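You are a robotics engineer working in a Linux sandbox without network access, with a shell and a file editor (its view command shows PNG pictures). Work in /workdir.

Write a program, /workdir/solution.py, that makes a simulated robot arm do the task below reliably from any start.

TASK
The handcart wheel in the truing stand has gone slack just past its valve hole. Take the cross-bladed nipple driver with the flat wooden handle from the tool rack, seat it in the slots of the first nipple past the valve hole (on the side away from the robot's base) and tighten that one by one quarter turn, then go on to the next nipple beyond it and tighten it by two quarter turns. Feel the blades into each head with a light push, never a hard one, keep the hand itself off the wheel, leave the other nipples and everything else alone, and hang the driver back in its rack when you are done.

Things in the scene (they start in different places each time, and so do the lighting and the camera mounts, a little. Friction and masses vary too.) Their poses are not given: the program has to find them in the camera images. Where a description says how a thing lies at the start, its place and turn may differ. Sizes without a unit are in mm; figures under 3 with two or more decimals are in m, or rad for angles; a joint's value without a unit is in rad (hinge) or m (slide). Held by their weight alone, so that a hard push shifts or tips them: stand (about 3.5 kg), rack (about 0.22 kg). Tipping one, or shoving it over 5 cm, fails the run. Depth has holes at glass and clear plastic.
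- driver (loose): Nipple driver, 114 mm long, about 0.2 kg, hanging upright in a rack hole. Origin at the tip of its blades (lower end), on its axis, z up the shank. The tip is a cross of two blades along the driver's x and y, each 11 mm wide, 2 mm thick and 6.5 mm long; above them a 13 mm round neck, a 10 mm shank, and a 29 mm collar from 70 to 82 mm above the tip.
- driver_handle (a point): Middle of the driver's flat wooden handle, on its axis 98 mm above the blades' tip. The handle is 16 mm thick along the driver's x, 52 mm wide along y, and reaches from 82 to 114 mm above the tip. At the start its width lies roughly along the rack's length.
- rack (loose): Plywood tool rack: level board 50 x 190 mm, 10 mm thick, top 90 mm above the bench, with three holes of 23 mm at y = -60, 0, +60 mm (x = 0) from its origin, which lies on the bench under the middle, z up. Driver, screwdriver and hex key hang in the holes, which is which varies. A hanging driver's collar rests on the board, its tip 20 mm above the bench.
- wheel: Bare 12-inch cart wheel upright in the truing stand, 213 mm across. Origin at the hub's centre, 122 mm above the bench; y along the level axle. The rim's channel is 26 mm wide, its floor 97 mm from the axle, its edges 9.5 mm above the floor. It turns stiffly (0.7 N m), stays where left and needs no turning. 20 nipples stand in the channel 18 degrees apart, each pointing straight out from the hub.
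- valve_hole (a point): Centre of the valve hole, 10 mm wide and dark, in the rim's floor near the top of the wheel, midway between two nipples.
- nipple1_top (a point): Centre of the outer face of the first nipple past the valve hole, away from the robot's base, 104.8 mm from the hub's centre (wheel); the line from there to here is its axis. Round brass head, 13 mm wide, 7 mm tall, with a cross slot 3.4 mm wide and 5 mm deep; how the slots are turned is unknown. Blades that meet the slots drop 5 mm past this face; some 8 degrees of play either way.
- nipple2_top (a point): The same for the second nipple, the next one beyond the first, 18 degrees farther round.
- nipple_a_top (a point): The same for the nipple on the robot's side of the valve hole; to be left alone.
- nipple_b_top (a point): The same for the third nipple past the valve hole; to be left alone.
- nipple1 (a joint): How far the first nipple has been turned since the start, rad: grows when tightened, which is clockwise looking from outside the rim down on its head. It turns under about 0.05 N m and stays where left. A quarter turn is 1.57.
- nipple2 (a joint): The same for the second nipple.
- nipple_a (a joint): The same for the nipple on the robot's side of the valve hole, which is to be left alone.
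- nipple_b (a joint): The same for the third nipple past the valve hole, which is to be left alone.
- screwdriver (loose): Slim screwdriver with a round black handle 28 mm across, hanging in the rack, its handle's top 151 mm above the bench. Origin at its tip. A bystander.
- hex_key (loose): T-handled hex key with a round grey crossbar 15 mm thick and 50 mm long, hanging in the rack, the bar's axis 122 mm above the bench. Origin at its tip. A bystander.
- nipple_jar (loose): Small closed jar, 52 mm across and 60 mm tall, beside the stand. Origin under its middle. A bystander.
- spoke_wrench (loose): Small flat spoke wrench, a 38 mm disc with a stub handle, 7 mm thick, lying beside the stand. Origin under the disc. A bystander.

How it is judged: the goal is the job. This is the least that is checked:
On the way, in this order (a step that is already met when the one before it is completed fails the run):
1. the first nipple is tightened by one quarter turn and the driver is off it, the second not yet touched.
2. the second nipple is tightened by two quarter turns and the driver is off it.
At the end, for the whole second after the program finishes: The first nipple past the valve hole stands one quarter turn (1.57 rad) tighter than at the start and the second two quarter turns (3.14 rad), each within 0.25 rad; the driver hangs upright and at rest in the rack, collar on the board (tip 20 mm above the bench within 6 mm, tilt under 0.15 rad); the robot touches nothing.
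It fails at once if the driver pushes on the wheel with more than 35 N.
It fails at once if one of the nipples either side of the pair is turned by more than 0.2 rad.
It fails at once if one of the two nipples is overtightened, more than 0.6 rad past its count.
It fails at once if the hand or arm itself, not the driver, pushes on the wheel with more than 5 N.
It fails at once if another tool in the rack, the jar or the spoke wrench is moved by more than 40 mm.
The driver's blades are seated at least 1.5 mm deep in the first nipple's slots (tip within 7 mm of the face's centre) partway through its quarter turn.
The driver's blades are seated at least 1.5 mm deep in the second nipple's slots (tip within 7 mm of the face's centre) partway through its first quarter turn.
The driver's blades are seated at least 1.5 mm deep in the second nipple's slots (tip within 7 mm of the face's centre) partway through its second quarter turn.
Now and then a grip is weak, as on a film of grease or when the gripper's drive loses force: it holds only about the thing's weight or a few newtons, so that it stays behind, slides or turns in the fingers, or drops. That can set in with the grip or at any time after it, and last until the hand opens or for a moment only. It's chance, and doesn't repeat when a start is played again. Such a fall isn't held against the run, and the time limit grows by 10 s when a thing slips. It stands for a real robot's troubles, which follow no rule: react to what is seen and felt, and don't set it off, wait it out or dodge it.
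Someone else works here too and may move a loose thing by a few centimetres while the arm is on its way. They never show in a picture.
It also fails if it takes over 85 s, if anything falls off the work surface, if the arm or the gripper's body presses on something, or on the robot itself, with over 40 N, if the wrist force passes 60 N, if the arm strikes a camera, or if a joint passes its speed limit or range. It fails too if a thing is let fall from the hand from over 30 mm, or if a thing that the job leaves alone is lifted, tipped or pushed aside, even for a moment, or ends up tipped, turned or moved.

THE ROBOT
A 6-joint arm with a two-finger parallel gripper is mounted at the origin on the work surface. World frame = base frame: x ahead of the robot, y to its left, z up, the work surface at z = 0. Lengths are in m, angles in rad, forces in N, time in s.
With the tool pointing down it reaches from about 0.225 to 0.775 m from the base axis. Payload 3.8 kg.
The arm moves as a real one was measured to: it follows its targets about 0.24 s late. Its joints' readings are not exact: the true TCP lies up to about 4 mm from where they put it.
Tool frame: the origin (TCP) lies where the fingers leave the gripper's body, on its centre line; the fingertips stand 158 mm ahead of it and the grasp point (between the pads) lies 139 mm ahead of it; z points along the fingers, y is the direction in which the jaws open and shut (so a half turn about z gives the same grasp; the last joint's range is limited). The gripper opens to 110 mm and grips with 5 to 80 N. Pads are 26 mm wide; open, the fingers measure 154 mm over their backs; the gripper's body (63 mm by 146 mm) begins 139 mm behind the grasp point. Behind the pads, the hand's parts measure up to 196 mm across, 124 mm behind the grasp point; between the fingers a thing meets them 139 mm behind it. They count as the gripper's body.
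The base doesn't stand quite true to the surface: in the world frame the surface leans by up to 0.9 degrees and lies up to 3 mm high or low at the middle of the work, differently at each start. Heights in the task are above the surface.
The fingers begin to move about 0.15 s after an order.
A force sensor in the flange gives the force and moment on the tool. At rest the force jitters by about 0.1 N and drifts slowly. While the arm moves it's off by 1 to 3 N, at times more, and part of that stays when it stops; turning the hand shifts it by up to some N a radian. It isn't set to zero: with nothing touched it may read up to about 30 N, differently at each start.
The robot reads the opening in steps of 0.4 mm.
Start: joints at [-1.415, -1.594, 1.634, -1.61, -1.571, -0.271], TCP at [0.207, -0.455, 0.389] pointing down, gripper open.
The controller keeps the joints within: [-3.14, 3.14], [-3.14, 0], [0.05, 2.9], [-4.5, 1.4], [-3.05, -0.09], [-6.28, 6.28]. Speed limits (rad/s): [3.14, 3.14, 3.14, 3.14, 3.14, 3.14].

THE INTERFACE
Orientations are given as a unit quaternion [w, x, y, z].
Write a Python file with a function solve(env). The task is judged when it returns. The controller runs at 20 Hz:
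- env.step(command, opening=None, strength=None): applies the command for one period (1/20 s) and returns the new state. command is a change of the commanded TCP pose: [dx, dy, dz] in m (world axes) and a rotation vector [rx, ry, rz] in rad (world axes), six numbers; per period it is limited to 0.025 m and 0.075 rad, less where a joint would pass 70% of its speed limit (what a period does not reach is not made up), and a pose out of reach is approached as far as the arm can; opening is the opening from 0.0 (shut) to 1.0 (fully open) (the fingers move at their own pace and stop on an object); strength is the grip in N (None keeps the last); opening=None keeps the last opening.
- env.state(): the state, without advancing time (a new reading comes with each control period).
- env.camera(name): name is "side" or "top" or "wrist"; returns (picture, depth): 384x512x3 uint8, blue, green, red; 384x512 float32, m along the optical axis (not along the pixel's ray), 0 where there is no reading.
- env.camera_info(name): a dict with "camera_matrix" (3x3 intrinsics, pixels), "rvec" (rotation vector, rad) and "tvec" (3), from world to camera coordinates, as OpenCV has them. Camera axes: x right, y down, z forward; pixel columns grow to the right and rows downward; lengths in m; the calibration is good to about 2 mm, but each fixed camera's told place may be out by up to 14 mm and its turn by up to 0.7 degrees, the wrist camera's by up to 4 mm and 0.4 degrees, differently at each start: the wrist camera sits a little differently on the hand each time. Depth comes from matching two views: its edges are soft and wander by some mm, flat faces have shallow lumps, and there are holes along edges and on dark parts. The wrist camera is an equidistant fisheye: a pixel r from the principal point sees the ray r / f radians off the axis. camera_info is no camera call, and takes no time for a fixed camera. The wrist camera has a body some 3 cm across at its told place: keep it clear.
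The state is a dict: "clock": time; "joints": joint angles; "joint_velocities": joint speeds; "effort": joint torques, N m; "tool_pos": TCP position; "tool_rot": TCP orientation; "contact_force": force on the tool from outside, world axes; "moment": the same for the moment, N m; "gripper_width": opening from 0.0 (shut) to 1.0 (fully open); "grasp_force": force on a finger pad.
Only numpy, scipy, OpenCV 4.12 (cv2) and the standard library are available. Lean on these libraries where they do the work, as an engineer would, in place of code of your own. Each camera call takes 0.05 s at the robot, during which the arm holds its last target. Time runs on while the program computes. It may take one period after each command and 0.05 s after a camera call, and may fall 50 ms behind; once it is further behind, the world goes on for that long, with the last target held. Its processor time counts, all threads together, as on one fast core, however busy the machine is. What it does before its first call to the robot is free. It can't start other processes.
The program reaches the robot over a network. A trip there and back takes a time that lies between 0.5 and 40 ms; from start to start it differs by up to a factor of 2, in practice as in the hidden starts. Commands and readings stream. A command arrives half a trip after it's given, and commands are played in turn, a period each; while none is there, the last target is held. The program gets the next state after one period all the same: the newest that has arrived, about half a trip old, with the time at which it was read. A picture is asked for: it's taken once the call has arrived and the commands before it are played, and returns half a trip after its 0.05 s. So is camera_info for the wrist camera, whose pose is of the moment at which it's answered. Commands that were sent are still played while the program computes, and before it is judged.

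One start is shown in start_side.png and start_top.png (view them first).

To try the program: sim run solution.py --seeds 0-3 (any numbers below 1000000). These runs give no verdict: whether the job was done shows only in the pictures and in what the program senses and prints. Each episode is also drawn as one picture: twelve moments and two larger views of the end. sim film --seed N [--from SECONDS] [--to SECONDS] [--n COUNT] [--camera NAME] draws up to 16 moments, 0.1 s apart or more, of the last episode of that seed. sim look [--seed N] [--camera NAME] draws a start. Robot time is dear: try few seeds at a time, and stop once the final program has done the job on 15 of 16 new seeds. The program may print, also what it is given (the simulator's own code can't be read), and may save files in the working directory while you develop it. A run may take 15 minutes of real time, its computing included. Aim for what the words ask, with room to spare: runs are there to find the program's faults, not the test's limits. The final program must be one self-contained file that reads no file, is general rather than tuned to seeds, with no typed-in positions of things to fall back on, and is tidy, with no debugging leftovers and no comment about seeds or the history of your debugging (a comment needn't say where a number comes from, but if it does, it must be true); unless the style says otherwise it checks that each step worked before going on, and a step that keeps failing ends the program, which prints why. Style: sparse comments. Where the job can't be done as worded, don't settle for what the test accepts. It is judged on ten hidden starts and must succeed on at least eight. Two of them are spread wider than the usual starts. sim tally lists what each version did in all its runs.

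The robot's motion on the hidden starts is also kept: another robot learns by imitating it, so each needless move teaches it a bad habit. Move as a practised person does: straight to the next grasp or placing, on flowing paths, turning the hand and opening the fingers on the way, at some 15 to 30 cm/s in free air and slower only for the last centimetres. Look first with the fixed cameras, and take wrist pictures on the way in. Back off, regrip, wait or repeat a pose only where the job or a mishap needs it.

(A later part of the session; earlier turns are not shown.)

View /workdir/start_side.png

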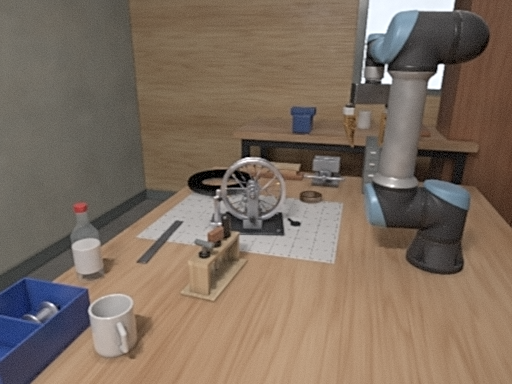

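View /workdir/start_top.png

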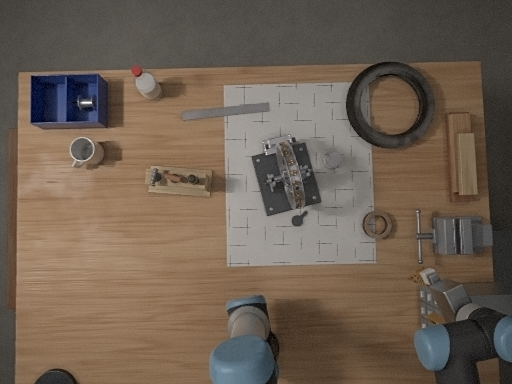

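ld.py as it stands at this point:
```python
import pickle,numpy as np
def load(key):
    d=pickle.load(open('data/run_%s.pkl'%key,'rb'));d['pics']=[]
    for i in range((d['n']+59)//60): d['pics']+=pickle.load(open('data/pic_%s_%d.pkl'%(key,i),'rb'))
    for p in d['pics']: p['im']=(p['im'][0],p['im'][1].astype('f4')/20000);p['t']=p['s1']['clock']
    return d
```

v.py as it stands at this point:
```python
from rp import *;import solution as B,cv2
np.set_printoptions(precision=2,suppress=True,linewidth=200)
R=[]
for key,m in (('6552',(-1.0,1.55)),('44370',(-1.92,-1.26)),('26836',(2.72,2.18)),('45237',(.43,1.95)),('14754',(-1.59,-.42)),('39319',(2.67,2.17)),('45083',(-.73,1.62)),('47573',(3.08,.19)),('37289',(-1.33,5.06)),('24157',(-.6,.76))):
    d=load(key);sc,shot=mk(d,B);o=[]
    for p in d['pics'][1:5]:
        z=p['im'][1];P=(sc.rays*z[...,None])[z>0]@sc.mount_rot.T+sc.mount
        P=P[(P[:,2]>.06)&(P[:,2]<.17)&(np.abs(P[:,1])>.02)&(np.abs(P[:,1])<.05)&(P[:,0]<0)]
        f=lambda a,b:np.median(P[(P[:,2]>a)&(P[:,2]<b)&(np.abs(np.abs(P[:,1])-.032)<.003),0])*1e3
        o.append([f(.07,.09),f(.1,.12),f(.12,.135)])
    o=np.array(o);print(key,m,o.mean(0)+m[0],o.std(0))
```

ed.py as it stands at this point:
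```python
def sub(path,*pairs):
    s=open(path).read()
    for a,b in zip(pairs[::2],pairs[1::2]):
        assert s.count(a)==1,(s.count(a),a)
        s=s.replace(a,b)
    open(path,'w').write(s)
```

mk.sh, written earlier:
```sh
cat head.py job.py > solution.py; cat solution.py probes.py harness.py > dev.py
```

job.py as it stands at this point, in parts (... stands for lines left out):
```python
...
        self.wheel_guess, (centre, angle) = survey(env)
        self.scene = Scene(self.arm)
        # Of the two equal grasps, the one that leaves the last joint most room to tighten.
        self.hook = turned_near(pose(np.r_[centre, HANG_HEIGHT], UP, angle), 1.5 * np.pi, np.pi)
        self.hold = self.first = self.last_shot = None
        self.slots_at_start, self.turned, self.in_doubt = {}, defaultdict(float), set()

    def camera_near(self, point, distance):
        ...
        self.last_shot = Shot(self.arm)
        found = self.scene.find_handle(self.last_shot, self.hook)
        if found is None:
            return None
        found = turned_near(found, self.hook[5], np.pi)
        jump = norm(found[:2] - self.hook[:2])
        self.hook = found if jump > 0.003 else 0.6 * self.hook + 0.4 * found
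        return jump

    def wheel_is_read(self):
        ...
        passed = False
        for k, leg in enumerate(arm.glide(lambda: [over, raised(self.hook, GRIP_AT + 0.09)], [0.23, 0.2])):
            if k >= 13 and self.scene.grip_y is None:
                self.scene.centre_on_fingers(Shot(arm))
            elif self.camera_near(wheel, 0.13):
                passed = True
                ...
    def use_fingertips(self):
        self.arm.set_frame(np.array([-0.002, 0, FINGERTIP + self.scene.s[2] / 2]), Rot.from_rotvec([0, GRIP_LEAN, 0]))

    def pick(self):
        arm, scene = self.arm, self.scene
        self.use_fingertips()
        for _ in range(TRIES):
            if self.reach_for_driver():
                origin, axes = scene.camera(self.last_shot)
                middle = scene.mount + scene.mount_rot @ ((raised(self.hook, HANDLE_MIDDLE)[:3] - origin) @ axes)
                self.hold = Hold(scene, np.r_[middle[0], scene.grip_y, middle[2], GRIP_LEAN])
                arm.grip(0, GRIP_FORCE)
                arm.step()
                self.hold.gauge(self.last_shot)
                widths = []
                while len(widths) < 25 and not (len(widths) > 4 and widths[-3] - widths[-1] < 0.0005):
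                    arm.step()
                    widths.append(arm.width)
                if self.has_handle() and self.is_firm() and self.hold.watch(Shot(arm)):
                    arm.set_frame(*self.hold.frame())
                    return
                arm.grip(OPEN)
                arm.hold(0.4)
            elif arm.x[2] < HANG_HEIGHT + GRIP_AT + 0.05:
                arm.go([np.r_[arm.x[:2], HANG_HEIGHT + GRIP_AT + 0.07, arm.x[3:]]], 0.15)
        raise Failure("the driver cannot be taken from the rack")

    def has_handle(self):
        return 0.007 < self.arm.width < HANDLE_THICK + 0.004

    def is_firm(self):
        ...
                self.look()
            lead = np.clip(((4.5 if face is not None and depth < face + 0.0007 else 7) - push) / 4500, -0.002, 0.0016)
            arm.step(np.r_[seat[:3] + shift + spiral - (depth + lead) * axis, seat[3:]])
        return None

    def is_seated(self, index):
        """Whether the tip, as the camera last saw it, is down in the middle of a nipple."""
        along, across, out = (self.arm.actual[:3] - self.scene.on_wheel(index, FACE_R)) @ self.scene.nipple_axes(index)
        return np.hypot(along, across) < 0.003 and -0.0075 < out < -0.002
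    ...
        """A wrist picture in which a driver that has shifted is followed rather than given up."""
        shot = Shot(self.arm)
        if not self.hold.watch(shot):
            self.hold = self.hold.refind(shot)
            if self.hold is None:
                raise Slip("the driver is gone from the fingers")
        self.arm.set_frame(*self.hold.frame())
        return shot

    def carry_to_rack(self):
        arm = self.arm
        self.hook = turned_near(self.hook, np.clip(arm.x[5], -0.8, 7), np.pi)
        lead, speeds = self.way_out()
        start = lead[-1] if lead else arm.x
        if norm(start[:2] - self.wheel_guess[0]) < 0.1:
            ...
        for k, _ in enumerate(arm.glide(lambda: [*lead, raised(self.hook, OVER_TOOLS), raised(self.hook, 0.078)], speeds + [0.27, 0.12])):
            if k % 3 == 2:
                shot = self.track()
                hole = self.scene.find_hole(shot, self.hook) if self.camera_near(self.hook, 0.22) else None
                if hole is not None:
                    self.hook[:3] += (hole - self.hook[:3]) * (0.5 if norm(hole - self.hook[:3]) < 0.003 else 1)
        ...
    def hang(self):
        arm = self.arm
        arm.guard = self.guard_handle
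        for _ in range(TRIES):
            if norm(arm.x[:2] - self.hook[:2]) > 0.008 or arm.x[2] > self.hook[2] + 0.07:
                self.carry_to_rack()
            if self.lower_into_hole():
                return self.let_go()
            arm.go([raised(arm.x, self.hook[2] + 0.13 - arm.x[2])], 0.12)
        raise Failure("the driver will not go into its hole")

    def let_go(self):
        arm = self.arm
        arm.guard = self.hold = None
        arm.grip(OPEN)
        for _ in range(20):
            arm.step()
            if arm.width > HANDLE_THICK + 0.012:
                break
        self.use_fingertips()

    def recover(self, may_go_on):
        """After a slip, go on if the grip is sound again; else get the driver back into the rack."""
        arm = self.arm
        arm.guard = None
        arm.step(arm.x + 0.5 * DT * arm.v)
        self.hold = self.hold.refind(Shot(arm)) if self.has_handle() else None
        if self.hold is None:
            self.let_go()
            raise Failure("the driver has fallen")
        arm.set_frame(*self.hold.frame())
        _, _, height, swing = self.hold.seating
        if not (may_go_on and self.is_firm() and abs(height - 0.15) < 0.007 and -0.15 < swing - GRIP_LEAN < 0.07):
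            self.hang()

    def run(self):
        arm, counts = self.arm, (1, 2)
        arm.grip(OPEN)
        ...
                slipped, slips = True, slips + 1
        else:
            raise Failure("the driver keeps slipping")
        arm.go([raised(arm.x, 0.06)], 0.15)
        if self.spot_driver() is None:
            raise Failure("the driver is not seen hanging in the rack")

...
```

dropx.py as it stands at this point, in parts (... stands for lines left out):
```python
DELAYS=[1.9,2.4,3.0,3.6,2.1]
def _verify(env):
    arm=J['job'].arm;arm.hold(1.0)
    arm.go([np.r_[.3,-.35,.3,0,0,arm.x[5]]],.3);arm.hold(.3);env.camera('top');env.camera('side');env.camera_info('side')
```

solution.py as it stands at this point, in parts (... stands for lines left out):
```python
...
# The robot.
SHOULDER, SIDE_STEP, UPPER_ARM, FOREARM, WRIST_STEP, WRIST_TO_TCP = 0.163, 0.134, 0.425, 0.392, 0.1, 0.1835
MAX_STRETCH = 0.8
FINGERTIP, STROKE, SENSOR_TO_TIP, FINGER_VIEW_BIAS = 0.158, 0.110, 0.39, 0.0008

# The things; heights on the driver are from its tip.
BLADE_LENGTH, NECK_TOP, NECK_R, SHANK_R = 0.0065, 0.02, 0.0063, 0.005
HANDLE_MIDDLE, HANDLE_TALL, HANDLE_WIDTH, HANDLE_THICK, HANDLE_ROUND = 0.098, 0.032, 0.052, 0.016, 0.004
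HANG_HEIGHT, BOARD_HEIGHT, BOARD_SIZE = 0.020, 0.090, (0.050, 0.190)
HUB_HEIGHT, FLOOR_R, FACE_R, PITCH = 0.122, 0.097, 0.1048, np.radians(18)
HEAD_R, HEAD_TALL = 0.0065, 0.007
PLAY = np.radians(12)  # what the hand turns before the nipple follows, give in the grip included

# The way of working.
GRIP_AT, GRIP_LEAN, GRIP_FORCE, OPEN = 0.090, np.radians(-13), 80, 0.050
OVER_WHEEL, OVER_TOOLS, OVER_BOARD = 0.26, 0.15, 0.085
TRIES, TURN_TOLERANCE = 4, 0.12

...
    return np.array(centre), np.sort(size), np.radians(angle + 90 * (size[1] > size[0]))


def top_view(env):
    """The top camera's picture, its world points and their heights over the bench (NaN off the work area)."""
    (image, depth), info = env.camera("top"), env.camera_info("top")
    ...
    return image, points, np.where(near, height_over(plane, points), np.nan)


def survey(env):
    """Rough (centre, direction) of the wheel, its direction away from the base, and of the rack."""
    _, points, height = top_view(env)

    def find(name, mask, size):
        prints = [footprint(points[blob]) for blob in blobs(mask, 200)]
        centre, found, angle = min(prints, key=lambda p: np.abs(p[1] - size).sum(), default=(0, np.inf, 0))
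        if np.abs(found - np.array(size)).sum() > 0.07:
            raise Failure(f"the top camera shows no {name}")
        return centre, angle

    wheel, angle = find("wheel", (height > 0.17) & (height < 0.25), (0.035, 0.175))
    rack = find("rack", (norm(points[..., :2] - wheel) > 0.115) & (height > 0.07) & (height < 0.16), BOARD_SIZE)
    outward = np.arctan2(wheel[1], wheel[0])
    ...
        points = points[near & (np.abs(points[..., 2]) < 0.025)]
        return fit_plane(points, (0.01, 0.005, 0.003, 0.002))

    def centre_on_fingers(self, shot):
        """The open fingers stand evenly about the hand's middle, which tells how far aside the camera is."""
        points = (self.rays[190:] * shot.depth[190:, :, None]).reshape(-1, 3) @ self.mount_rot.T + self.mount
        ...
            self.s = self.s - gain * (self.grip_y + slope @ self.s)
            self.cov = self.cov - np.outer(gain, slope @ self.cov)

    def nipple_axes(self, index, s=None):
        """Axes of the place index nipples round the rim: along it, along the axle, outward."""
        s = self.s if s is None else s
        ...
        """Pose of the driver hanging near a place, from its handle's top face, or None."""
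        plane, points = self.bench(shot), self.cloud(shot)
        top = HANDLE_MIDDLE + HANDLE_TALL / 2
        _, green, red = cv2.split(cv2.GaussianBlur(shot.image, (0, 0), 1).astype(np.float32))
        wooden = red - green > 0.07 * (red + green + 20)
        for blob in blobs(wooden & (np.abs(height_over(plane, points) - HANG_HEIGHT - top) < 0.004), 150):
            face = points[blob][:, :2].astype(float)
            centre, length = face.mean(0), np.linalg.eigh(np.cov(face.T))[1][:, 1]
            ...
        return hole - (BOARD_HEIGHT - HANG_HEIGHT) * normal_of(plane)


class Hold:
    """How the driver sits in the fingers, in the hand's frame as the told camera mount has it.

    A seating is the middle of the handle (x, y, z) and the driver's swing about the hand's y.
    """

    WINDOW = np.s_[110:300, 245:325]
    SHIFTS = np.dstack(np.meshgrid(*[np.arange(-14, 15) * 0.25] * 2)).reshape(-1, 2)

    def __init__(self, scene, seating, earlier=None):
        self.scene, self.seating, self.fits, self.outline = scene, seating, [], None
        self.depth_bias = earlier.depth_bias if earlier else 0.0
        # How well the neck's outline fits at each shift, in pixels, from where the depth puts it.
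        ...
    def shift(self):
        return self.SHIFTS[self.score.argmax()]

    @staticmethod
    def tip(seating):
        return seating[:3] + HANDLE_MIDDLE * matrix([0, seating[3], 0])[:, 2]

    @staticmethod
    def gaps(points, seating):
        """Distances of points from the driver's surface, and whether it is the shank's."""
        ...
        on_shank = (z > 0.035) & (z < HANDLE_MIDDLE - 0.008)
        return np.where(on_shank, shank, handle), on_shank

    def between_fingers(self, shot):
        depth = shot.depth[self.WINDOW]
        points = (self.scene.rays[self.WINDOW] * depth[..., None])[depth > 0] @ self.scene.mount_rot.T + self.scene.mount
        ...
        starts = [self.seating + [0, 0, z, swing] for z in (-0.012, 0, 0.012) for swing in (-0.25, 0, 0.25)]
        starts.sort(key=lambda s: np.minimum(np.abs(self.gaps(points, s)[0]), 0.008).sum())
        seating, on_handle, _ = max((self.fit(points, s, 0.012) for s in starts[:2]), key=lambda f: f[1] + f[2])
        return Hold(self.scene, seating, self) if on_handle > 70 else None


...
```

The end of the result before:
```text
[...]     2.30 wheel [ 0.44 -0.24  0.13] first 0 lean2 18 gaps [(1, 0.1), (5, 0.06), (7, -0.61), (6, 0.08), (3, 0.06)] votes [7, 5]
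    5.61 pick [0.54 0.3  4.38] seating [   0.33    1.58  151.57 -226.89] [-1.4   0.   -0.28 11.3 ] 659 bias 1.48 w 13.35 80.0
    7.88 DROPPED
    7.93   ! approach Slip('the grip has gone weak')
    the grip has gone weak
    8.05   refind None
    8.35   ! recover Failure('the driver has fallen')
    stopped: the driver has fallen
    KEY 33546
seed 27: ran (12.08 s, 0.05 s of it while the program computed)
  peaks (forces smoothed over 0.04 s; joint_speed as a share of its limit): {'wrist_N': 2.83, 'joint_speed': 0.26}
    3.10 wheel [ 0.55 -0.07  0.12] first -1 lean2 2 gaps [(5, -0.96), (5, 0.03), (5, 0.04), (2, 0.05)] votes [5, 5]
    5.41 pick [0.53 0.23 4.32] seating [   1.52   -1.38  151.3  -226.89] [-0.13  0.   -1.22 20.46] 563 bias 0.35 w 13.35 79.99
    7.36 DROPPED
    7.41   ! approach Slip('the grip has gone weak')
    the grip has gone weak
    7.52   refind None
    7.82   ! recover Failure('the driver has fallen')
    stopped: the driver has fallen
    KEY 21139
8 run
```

```bash
cd /workdir; cat > v.py <<'E'
from ld import *;import cv2
T=[];S=[]
for key in '3442 29863 45837 13597 47559 32959 33546 21139'.split():
    d=load(key);P=d['pics']
    T.append(cv2.resize(P[-2]['im'][0][90:290,130:380],None,fx=2,fy=2,interpolation=cv2.INTER_CUBIC));S.append(cv2.resize(P[-1]['im'][0][140:310,130:380],None,fx=2,fy=2,interpolation=cv2.INTER_CUBIC))
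cv2.imwrite('pics/a.png',np.vstack([np.hstack(T[:4]),np.hstack(S[:4]),np.hstack(T[4:]),np.hstack(S[4:])]))
E
python3 v.py
```

View /workdir/pics/a.png

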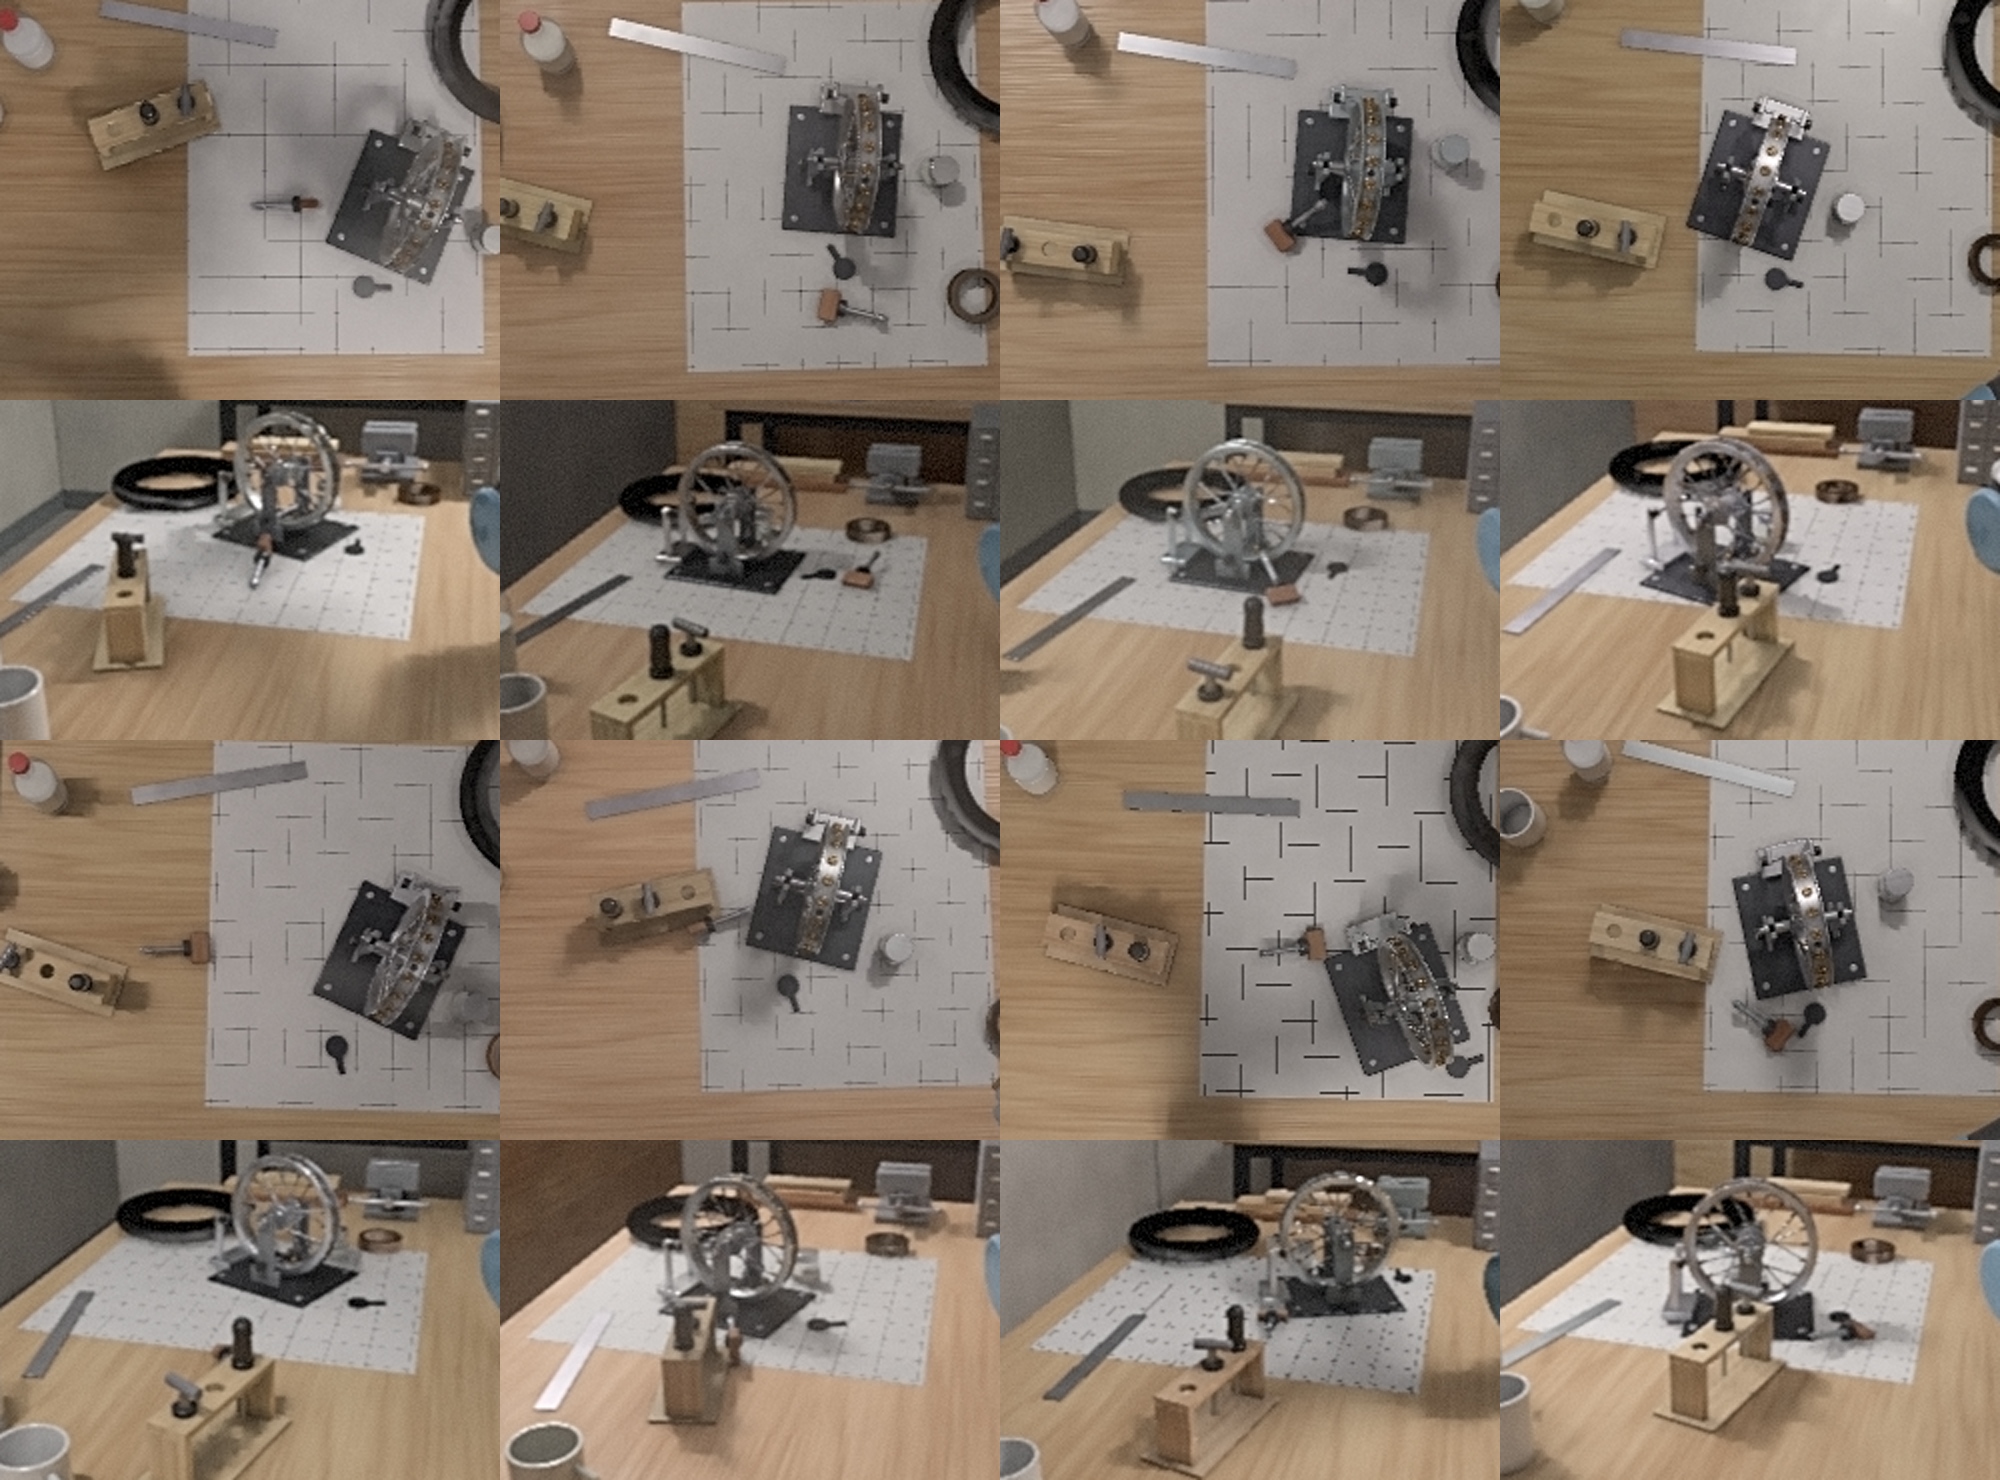

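```bash
cd /workdir; python3 - <<'E'
from ed import sub
s=open('head.py').read()
def between(s,a,b,new):
    i=s.index(a);j=s.index(b,i);return s[:i]+new+s[j:]
s=between(s,"    def centre_on_fingers","    def nipple_axes",'''    def sight_fingers(self, shot):
        """Correct the mount by the open fingers, which stand at a known place in the hand."""
        points = (self.rays[190:] * shot.depth[190:, :, None]).reshape(-1, 3) @ self.mount_rot.T + self.mount
        x, y, z = points.T
        y = y[(np.abs(x + 0.012) < 0.008) & (np.abs(y) > 0.015) & (np.abs(y) < 0.055) & (z > 0.11) & (z < 0.15)]
        if min((y > 0).sum(), (y < 0).sum()) < 20:
            return
        self.grip_y = (np.median(y[y > 0]) + np.median(y[y < 0])) / 2 - FINGER_VIEW_BIAS
        side = np.median(x[(x < 0) & (np.abs(z - 0.11) < 0.01) & (np.abs(np.abs(points[:, 1] - self.grip_y) - 0.032) < 0.003)])
        for axis, error in enumerate((side - FINGER_SIDE, self.grip_y)):
            slope = np.zeros(len(self.s))
            slope[axis] = 1
            slope[self.MOUNT_TURN] = np.cross(0.12 * UP - self.mount, np.eye(3)[axis]) @ self.mount_rot
            gain = self.cov @ slope / (slope @ self.cov @ slope + 0.0006 ** 2)
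            self.s = self.s - gain * (error + slope @ self.s)
            self.cov = self.cov - np.outer(gain, slope @ self.cov)

    def doubt_wheel(self):
        """Allow for the wheel having been knocked."""
        self.cov[self.HUB, self.HUB] += np.eye(3) * 0.001 ** 2
        self.cov[self.PHASE, self.PHASE] += 0.02 ** 2

''')
s=between(s,"    @staticmethod\n    def gaps","    def between_fingers",'''    def gaps(self, points, seating):
        x, y, z = ((points - seating[:3]) @ matrix([0, seating[3], 0])).T
        return driver_gaps(x, y, z) if self.thick == HANDLE_THICK else driver_gaps(y, x, z)

''')
s=s.replace('''def top_view(env):''','''def wooden(image, redness):
    _, green, red = cv2.split(cv2.GaussianBlur(image, (0, 0), 1).astype(np.float32))
    return red - green > redness * (red + green + 20)


def driver_gaps(x, y, z):
    """Distances from the driver's surface, and where the shank is nearest.

    x runs along the handle's width and z from the handle's middle to the tip.
    """
    corner = np.abs(np.c_[x, y, z]) - np.array([HANDLE_WIDTH, HANDLE_THICK, HANDLE_TALL]) / 2 + HANDLE_ROUND
    handle = norm(corner.clip(0)) + corner.max(1).clip(None, 0) - HANDLE_ROUND
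    radius, height = np.hypot(x, y), HANDLE_MIDDLE - z
    collar = np.maximum(radius - COLLAR_R, np.abs(height - COLLAR_MIDDLE) - COLLAR_TALL / 2)
    shank = radius - np.where(height < NECK_TOP, NECK_R, SHANK_R)
    on_shank = (height > BLADE_LENGTH) & (height < COLLAR_MIDDLE - COLLAR_TALL)
    return np.where(on_shank, shank, np.minimum(handle, collar)), on_shank


def strikes_hand(points, position, rot, opening):
    """Whether any of the points lies in the way of the hand as it advances to a pose along its fingers."""
    x, y, z = np.abs(rot.inv().apply(points - position) + [0, 0, 1]).T - [[0], [0], [1]]
    fingers = (z < FINGERTIP) & (x < 0.017) & (y > opening / 2 - 0.003) & (y < opening / 2 + 0.01 + 0.12 * (FINGERTIP - z))
    body = (z < 0.04) & (x < 0.05) & (y < 0.11)
    wrist = (z < -0.03) & (np.hypot(x, y) < 0.11)
    return (fingers | body | wrist).sum() > 8


def top_view(env):''')
s=between(s,"def top_view(env):","    def find(name",'''def survey(env):
    """Rough (centre, direction) of the wheel, its direction away from the base, and of the rack."""
    depth, info = env.camera("top")[1], env.camera_info("top")
    pixels = np.dstack([*np.meshgrid(np.arange(512), np.arange(384)), np.ones_like(depth)])
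    local = pixels @ np.linalg.inv(info["camera_matrix"]).T * np.where(depth > 0, depth, np.nan)[..., None]
    points = (local - info["tvec"]) @ matrix(info["rvec"])
    reach = norm(points[..., :2])
    near = (points[..., 0] > 0.1) & (reach > 0.22) & (reach < 0.92)
    plane = fit_plane(points[near & (np.abs(points[..., 2]) < 0.05)][::9], (0.02, 0.01, 0.006))
    height = np.where(near, height_over(plane, points), np.nan)

''')
s=s.replace('''

class Hold:''','''
    def find_fallen(self, shot):
        """(Handle's middle, axes, other things' points) of a driver lying on the bench, or None."""
        plane, points = self.bench(shot), self.cloud(shot)
        height = height_over(plane, points)
        for blob in blobs(wooden(shot.image, 0.09) & (height > 0.008) & (height < 0.07), 60):
            handle = points[blob].astype(float)
            if not 0.024 < footprint(handle)[1][1] < 0.075:
                continue
            middle = handle.mean(0) - 0.01 * UP
            others = points[(norm(points - middle) < 0.11) & (height > 0.004) & ~blob].astype(float)

            def rod_score(direction):
                along = (others - middle) @ direction
                off = (others - middle - np.outer(along, direction))[(along > 0.035) & (along < 0.095)]
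                return np.sum(norm(off) < 0.009) - 2 * np.sum((np.abs(norm(off) - 0.016) < 0.004) & (off[:, 2] > -0.002))

            rod = max((unit(heading(a) + rise * UP) for a in np.radians(np.arange(0, 360, 6)) for rise in (-0.25, -0.1, 0.1, 0.3)),
                      key=rod_score)
            along = (others - middle) @ rod
            near = np.r_[handle, others[(along > 0.02) & (norm(others - middle - np.outer(along, rod)) < 0.015)]]
            near = near[::len(near) // 700 + 1]
            level = unit(np.cross(UP, rod))
            axes = np.c_[level, np.cross(rod, level), rod]

            def gaps(w):
                return driver_gaps(*((near - w[:3]) @ axes @ matrix(w[3:])).T)

            fits = [least_squares(lambda w: gaps(w)[0], np.r_[middle - drop * UP, 0, 0, roll], loss="cauchy", f_scale=0.002,
                                  x_scale=[1, 1, 1, 15, 15, 40], max_nfev=15) for roll, drop in ((0.3, 0), (-0.3, 0), (QUARTER, 0.012))]
            w = min(fits, key=lambda fit: fit.cost).x
            misfit, on_shank = gaps(w)
            close = np.abs(misfit) < 0.002
            if close.mean() > 0.65 and np.sum(close & on_shank) > 0.08 * len(near):
                axes = axes @ matrix(w[3:])
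                things = points[height > 0.005].astype(float)
                outside = (driver_gaps(*((things - w[:3]) @ axes).T)[0] > 0.008) & (((things - shot.position) @ shot.rot)[:, 2] > 0.17)
                return w[:3], axes, things[outside]
        return None


class Hold:''')
open('head.py','w').write(s)
sub('head.py',
"FINGERTIP, STROKE, SENSOR_TO_TIP, FINGER_VIEW_BIAS = 0.158, 0.110, 0.39, 0.0008","FINGERTIP, STROKE, SENSOR_TO_TIP = 0.158, 0.110, 0.39\nFINGER_SIDE, FINGER_VIEW_BIAS = -0.0113, 0.0008",
"HANG_HEIGHT, BOARD_HEIGHT, BOARD_SIZE =","COLLAR_R, COLLAR_MIDDLE, COLLAR_TALL = 0.0145, 0.076, 0.012\nHANG_HEIGHT, BOARD_HEIGHT, BOARD_SIZE =",
"""        _, green, red = cv2.split(cv2.GaussianBlur(shot.image, (0, 0), 1).astype(np.float32))
        wooden = red - green > 0.07 * (red + green + 20)
        for blob in blobs(wooden &""","""        for blob in blobs(wooden(shot.image, 0.07) &""",
"""            return None
        return hole - (BOARD""","""            return None
        # Seen aslant, the hole's far wall makes it look nearer.
        sight = hole - self.camera(shot)[0]
        hole[:2] -= 0.003 * sight[:2] / sight[2]
        return hole - (BOARD""",
"np.s_[110:300, 245:325]","np.s_[70:300, 245:325]",
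"def __init__(self, scene, seating, earlier=None):\n        self.scene, self.seating, self.fits, self.outline = scene, seating, [], None","def __init__(self, scene, seating, thick=HANDLE_THICK, earlier=None):\n        self.scene, self.seating, self.thick = scene, seating, thick\n        self.fits, self.outline = [], None",
"Hold(self.scene, seating, self) if","Hold(self.scene, seating, self.thick, self) if",
"swing about the hand's y.\n","swing about the hand's y;\n    thick is the handle's size between the jaws.\n",
)
sub('job.py',
"centre_on_fingers","sight_fingers",
"""        self.hook = turned_near(pose(np.r_[centre, HANG_HEIGHT], UP, angle), 1.5 * np.pi, np.pi)
""","""        self.hook = turned_near(pose(np.r_[centre, HANG_HEIGHT], UP, angle), 1.5 * np.pi, np.pi)
        self.rack_yaw = self.hook[5]
""",
"""                arm.grip(0, GRIP_FORCE)
                arm.step()
                self.hold.gauge(self.last_shot)
                widths = []
                while len(widths) < 25 and not (len(widths) > 4 and widths[-3] - widths[-1] < 0.0005):
                    arm.step()
                    widths.append(arm.width)
""","""                self.hold.gauge(self.last_shot)
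                self.close()
""",
"""    def pick(self):""","""    def close(self):
        self.arm.grip(0, GRIP_FORCE)
        widths = []
        while len(widths) < 25 and not (len(widths) > 5 and widths[-3] - widths[-1] < 0.0005):
            self.arm.step()
            widths.append(self.arm.width)

    def pick(self):""",
"""                arm.grip(OPEN)
                arm.hold(0.4)
""","""                self.let_go()
""",
"0.007 < self.arm.width < HANDLE_THICK + 0.004","-0.009 < self.arm.width - self.hold.thick < 0.004",
"""        self.hook = turned_near(self.hook, np.clip(arm.x[5], -0.8, 7), np.pi)
""","""        self.hook[5] = self.rack_yaw
        self.hook = turned_near(self.hook, np.clip(arm.x[5], -0.8, 7), np.pi)
""",
"if self.camera_near(self.hook, 0.22) else None","if norm(arm.x[:2] - self.hook[:2]) < 0.3 else None",
"""        arm.guard = self.hold = None
        arm.grip(OPEN)
        for _ in range(20):
            arm.step()
            if arm.width > HANDLE_THICK + 0.012:
                break
""","""        opening = max(OPEN, self.hold.thick + 0.014)
        arm.guard = self.hold = None
        arm.grip(opening)
        for _ in range(20):
            arm.step()
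            if arm.width > opening - 0.012:
                break
""",
"""        self.hold = self.hold.refind(Shot(arm)) if self.has_handle() else None
        if self.hold is None:
            self.let_go()
            raise Failure("the driver has fallen")
        arm.set_frame(*self.hold.frame())
""","""        hold = self.hold.refind(Shot(arm)) if self.has_handle() else None
        if hold is None and self.has_handle():
            arm.hold(0.3)
            hold = self.hold.refind(Shot(arm))
        if hold is None:
            self.let_go()
            return self.retrieve()
        self.hold = hold
        arm.set_frame(*self.hold.frame())
""",
"""            self.hold = self.hold.refind(shot)
            if self.hold is None:
                raise Slip("the driver is gone from the fingers")
""","""            hold = self.hold.refind(shot)
            if hold is None:
                raise Slip("the driver is gone from the fingers")
            self.hold = hold
""",
"""    def recover(self, may_go_on):""",'''    def look_for_fallen(self):
        """Search the bench from above, starting where the hand is."""
        arm, (wheel, angle) = self.arm, self.wheel_guess
        along, across = heading(angle)[:2], heading(angle + QUARTER)[:2]
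        places = [wheel + 0.13 * across, wheel - 0.17 * along, wheel - 0.15 * across, self.hook[:2] - [0.06, 0],
                  wheel + 0.1 * along + 0.08 * across]
        place = arm.x[:2]
        while True:
            x = pose(np.r_[place, OVER_WHEEL + 0.02], UP, arm.x[5])
            arm.go([np.r_[arm.x[:2], x[2], arm.x[3:]]] * int(arm.x[2] < OVER_WHEEL) + [x], 0.22)
            arm.settle(0.004)
            found = self.scene.find_fallen(Shot(arm))
            if found:
                return found
            if not places:
                raise Failure("the driver has fallen and is not to be seen")
            places.sort(key=lambda p: -norm(p - place))
            place = places.pop() - rotation(x).apply(self.scene.mount)[:2] / 2

    def plan_pickup(self, middle, axes, things):
        """Fingertip pose, swing and handle size for a grasp of the lying driver from behind its handle."""
        arm, scene, rod = self.arm, self.scene, axes[:, 2]
        jaws, thick = min((axes[:, 0], HANDLE_WIDTH), (axes[:, 1], HANDLE_THICK), key=lambda side: abs(side[0][2]))
        level = unit(np.cross(UP, rod))
        jaws = unit(level + np.clip(jaws[2] * np.sign(jaws @ level), -0.15, 0.15) * np.cross(rod, level))
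        rim = scene.s[scene.HUB] + np.array([r * scene.nipple_axes(i / 4)[:, 2] for i in range(80) for r in (0.09, 0.11, 0.115)])
        for swing in np.radians([-55, -62, -45, -36]):
            fingers = np.cos(swing) * rod + np.sin(swing) * np.cross(rod, jaws)
            rot = Rot.from_matrix(np.c_[np.cross(jaws, fingers), jaws, fingers])
            tips = middle + 0.006 * fingers
            lowest = (tips - scene.s[scene.HUB]) @ normal_of(scene.s[scene.SLOPE]) + HUB_HEIGHT
            lowest -= 0.013 * abs(np.cross(jaws, fingers)[2]) + (thick / 2 + 0.012) * abs(jaws[2])
            tips[2] += max(0.003 - lowest, 0)
            position = tips - FINGERTIP * fingers
            in_reach = 0.3 < posture(position, rot)[0] < MAX_STRETCH and norm((position - WRIST_TO_TCP * fingers)[:2]) > 0.22
            if in_reach and not strikes_hand(np.r_[things, rim, rim], position, rot, thick + 0.018):
                x = arm.pose_of(position, rot)
                return turned_near(x, np.clip(x[5], 0.9, 4.7), 2 * np.pi), swing, thick
        raise Failure("the driver has fallen where the hand cannot get at it")

    def pick_up_fallen(self):
        arm = self.arm
        grasp, _, thick = self.plan_pickup(*self.look_for_fallen())
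        arm.grip(thick + 0.018)
        arm.go([np.r_[raised(grasp, 0.14)[:2], arm.x[2], grasp[3:]], raised(grasp, 0.14), raised(grasp, 0.06)], [0.22, 0.2, 0.12])
        arm.settle(0.002)
        found = self.scene.find_fallen(Shot(arm))
        if found is None:
            return False
        grasp, swing, thick = self.plan_pickup(*found)
        zero = arm.wrench(2)
        for _ in arm.glide(lambda: [raised(grasp, 0.035), raised(grasp, 0.01), grasp], [0.07, 0.05, 0.012]):
            if self.feel(zero, axis_of(grasp))[0] > 7:
                arm.step(raised(arm.actual, 0.002))
                break
        arm.hold(0.25)
        position, rot = hand_of(arm.state)
        middle = rot.inv().apply(found[0] - position) - self.scene.s[self.scene.MOUNT_SHIFT]
        self.hold = Hold(self.scene, np.r_[middle[0], self.scene.grip_y, middle[2], swing], thick)
        self.close()
        if not (self.has_handle() and self.is_firm()):
            self.let_go()
            arm.set_frame(FINGERTIP * UP, Rot.identity())
            arm.go([raised(arm.x, 0.14)], 0.15)
            return False
        return True

    def retrieve(self):
        """Get a driver that has left the fingers back into the rack."""
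        arm = self.arm
        arm.hold(0.4)
        if self.camera_near(self.hook, 0.2) and self.spot_driver() is not None:
            return
        self.scene.doubt_wheel()
        arm.set_frame(FINGERTIP * UP, Rot.identity())
        if not any(self.pick_up_fallen() for _ in range(2)):
            raise Failure("the fallen driver cannot be picked up")

        # Stand the driver upright in free air, the hand leaning away from the wheel's side of the rack.
        arm.guard = self.guard_handle
        out, swing = raised(arm.x, 0.12), self.hold.seating[3]
        yaw = turned_near(np.r_[self.hook[:5], self.rack_yaw], np.clip(out[5], -0.8, 7), 2 * np.pi)[5]
        upright = pose(np.r_[self.hook[:2] - 0.05 * unit(self.hook[:2]) + 0.1 * heading(yaw)[:2], 0.36],
                       np.cos(swing) * UP + np.sin(swing) * heading(yaw), yaw)
        arm.go([np.r_[arm.x[:3] + 0.015 * UP, arm.x[3:]], out, np.r_[out[:2], 0.33, out[3:]], upright], [0.06, 0.18, 0.25, 0.22])
        self.track()
        across = self.hold.thick == HANDLE_WIDTH
        self.hang()
        arm.set_frame(FINGERTIP * UP, Rot.identity())
        arm.go([raised(arm.x, 0.04), raised(arm.x, 0.07) + [0, 0, 0.05, 0, 0, 0]], [0.1, 0.18])
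        self.hook[5] += QUARTER * across
        self.use_fingertips()

    def recover(self, may_go_on):''',
"""        arm.go([raised(arm.x, 0.06)], 0.15)
        if self.spot_driver""","""        arm.go([raised(self.hook, max(GRIP_AT + 0.06, arm.x[2] - self.hook[2]))], 0.15)
        if self.spot_driver""",
"""        self.use_fingertips()
        for _ in range(TRIES):""","""        self.use_fingertips()
        arm.grip(OPEN)
        for _ in range(TRIES):""",
)
sub('head.py',"np.radians(-13), 80, 0.050","np.radians(-13), 80, 0.050\nOPEN_AMONG_TOOLS = 0.036")
sub('job.py',"""        arm.grip(OPEN)
        for _ in range(TRIES):
            if self.reach""","""        for _ in range(TRIES):
            arm.grip(OPEN if abs(wrap(self.hook[5] - self.rack_yaw, np.pi)) < 0.6 else OPEN_AMONG_TOOLS)
            if self.reach""",
"max(OPEN, self.hold.thick + 0.014)","max(OPEN_AMONG_TOOLS, self.hold.thick + 0.014)","opening - 0.012","opening - 0.009")
open('probes.py','a').write('''
_wrap(Scene,'find_fallen',lambda s,r,shot:_say('fallen',r and (r[0],r[1][2],r[1][:,2])))
_wrap(Job,'plan_pickup',lambda s,r,*a:_say('plan pickup',r))
_wrap(Job,'pick_up_fallen',lambda s,r:_say('picked up',r,s.arm.width*1e3,s.hold and s.hold.seating*1e3))
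''')
open('dropx.py','w').write("DELAYS=[1.9,2.4,3.0,3.6,2.1]\n")
E
rm data/pic_*; sh mk.sh; cat dev.py drop.py dropx.py > dev2.py; sim run dev2.py --seeds 20,21,24,26 | grep -v -E "printed"
```

```text
seed 20: ran (13.82 s, 0.13 s of it while the program computed)
  peaks (forces smoothed over 0.04 s; joint_speed as a share of its limit): {'wrist_N': 3.44, 'joint_speed': 0.22}
    2.72 wheel [ 0.52 -0.27  0.13] first 0 lean2 13 gaps [(7, -0.79), (7, 0.08), (7, 0.04)] votes [7, 7]
    5.95 pick [0.64 0.2  4.91] seating [  -1.17    0.98  151.12 -226.89] [-0.42  0.   -0.32 13.18] 636 bias 1.07 w 13.35 79.99
    8.81   moved [-35.63   0.    -6.66 575.2 ] (np.int64(0), np.int64(59)) w 17.57 0.0
    8.81   ! approach Slip('the driver has moved in the fingers')
    the driver has moved in the fingers
    8.93   refind None
    8.86 DROPPED
    9.28   refind [  -29.11     0.98   121.38 -1562.38]
    9.33   ! carry_to_rack Slip('the fingers have lost the handle')
    9.33   ! recover Slip('the fingers have lost the handle')
    the fingers have lost the handle
    10.94 fallen (array([ 0.54, -0.09,  0.02]), array([0.01, 0.99, 0.17]), array([-0.76,  0.62,  0.17]))
    10.94   ! plan_pickup Failure('the driver has fallen where the hand cannot get at it')
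    10.94   ! pick_up_fallen Failure('the driver has fallen where the hand cannot get at it')
    10.94   ! recover Failure('the driver has fallen where the hand cannot get at it')
    stopped: the driver has fallen where the hand cannot get at it
    holes None
    VERIFY slot change deg (a,1,2,b) [-0.6, 0.6, 0.9, None] counted {0: 0.0, 1: 0.0}
    KEY 3442
seed 21: ran (25.65 s, 0.86 s of it while the program computed)
  peaks (forces smoothed over 0.04 s; joint_speed as a share of its limit): {'wrist_N': 3.2, 'joint_speed': 0.3}
    2.94 wheel [ 0.6  -0.18  0.13] first -1 lean2 6 gaps [(7, -0.69), (7, 0.04), (7, 0.03)] votes [7, 7]
    6.53 pick [0.56 0.41 4.54] seating [  -1.74    1.2   150.83 -226.89] [-0.14  0.   -2.03 41.13] 585 bias -0.37 w 13.35 80.0
    6.83   ! approach Slip('the grip has gone weak')
    the grip has gone weak
    6.94   refind [  -3.34    1.2   152.32 -246.94]
    6.94 recovered
    10.07   moved [  0.39   0.     1.4  -28.19] (np.int64(3), np.int64(13)) w 17.57 0.0
    10.07   ! approach Slip('the driver has moved in the fingers')
    the driver has moved in the fingers
    10.01 DROPPED
    10.18   refind None
    10.55   refind [-39.7    1.2  123.79  38.46]
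    10.60   ! carry_to_rack Slip('the fingers have lost the handle')
    10.60   ! recover Slip('the fingers have lost the handle')
    the fingers have lost the handle
    12.21 fallen (array([ 0.42, -0.39,  0.03]), array([ 0.55,  0.8 , -0.23]), array([ 0.55,  0.8 , -0.23]))
    12.21 plan pickup (array([ 0.42, -0.38,  0.02,  0.38, -0.11,  4.05]), np.float64(-0.9599310885968813), 0.052)
    15.64 fallen None
    15.64 picked up False 69.93 None
    17.59 fallen None
    19.18 fallen None
    20.91 fallen None
    22.59 fallen (array([0.55, 0.17, 0.01]), array([-0.02,  0.99,  0.16]), array([0.88, 0.45, 0.16]))
    22.59   ! plan_pickup Failure('the driver has fallen where the hand cannot get at it')
    22.59   ! pick_up_fallen Failure('the driver has fallen where the hand cannot get at it')
    22.59   ! recover Failure('the driver has fallen where the hand cannot get at it')
    stopped: the driver has fallen where the hand cannot get at it
    holes None
    VERIFY slot change deg (a,1,2,b) [21.6, -0.8, -1.0, 0.0] counted {-1: 0.0, 0: 0.0}
    KEY 29863
seed 24: ran (14.17 s, 0.22 s of it while the program computed)
  peaks (forces smoothed over 0.04 s; joint_speed as a share of its limit): {'wrist_N': 2.99, 'joint_speed': 0.27}
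    2.55 wheel [ 0.52 -0.21  0.12] first 0 lean2 14 gaps [(6, 0.09), (7, -0.79), (7, 0.16), (4, 0.08)] votes [7, 7]
    6.20 pick [0.49 0.34 4.38] seating [  -4.5     4.78  151.33 -226.89] [-0.47  0.   -1.37 24.96] 615 bias 0.37 w 13.35 79.99
    8.13 DROPPED
    8.18   ! approach Slip('the grip has gone weak')
    the grip has gone weak
    8.29   refind None
    8.65   refind [-42.17   4.78 120.77 -13.51]
    8.70   ! carry_to_rack Slip('the fingers have lost the handle')
    8.70   ! recover Slip('the fingers have lost the handle')
    the fingers have lost the handle
    10.33 fallen (array([0.53, 0.1 , 0.01]), array([-0.02,  0.98,  0.19]), array([-0.09,  0.98,  0.19]))
    10.33   ! plan_pickup Failure('the driver has fallen where the hand cannot get at it')
    10.33   ! pick_up_fallen Failure('the driver has fallen where the hand cannot get at it')
    10.33   ! recover Failure('the driver has fallen where the hand cannot get at it')
    stopped: the driver has fallen where the hand cannot get at it
    holes None
    VERIFY slot change deg (a,1,2,b) [-1.0, -0.1, 0.4, None] counted {0: 0.0, 1: 0.0}
    KEY 47559
seed 26: ran (13.6 s, 0.13 s of it while the program computed)
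  peaks (forces smoothed over 0.04 s; joint_speed as a share of its limit): {'wrist_N': 3.21, 'joint_speed': 0.28}
    2.35 wheel [ 0.44 -0.24  0.13] first 0 lean2 18 gaps [(1, 0.11), (5, 0.05), (7, -0.61), (6, 0.09), (3, 0.06)] votes [7, 5]
    5.66 pick [0.54 0.3  4.39] seating [   1.09    1.3   151.55 -226.89] [-1.31  0.   -0.23  8.98] 689 bias 1.45 w 13.35 79.99
    7.93 DROPPED
    7.98   ! approach Slip('the grip has gone weak')
    the grip has gone weak
    8.10   refind None
    8.47   refind [  -25.57     1.3    129.87 -1583.51]
    8.52   ! carry_to_rack Slip('the fingers have lost the handle')
    8.52   ! recover Slip('the fingers have lost the handle')
    the fingers have lost the handle
    10.13 fallen (array([ 0.51, -0.08,  0.01]), array([-0.  , -0.98,  0.17]), array([-0.15,  0.97,  0.17]))
    10.13   ! plan_pickup Failure('the driver has fallen where the hand cannot get at it')
    10.13   ! pick_up_fallen Failure('the driver has fallen where the hand cannot get at it')
    10.13   ! recover Failure('the driver has fallen where the hand cannot get at it')
    stopped: the driver has fallen where the hand cannot get at it
    holes None
    VERIFY slot change deg (a,1,2,b) [0.7, -1.9, 4.1, None] counted {0: 0.0, 1: 0.0}
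    KEY 33546
seed 20 drawn, picture: /workdir/pics/film_49_20.png
seed 21 drawn, picture: /workdir/pics/film_49_21.png
seed 24 drawn, picture: /workdir/pics/film_49_24.png
seed 26 drawn, picture: /workdir/pics/film_49_26.png
4 run
```

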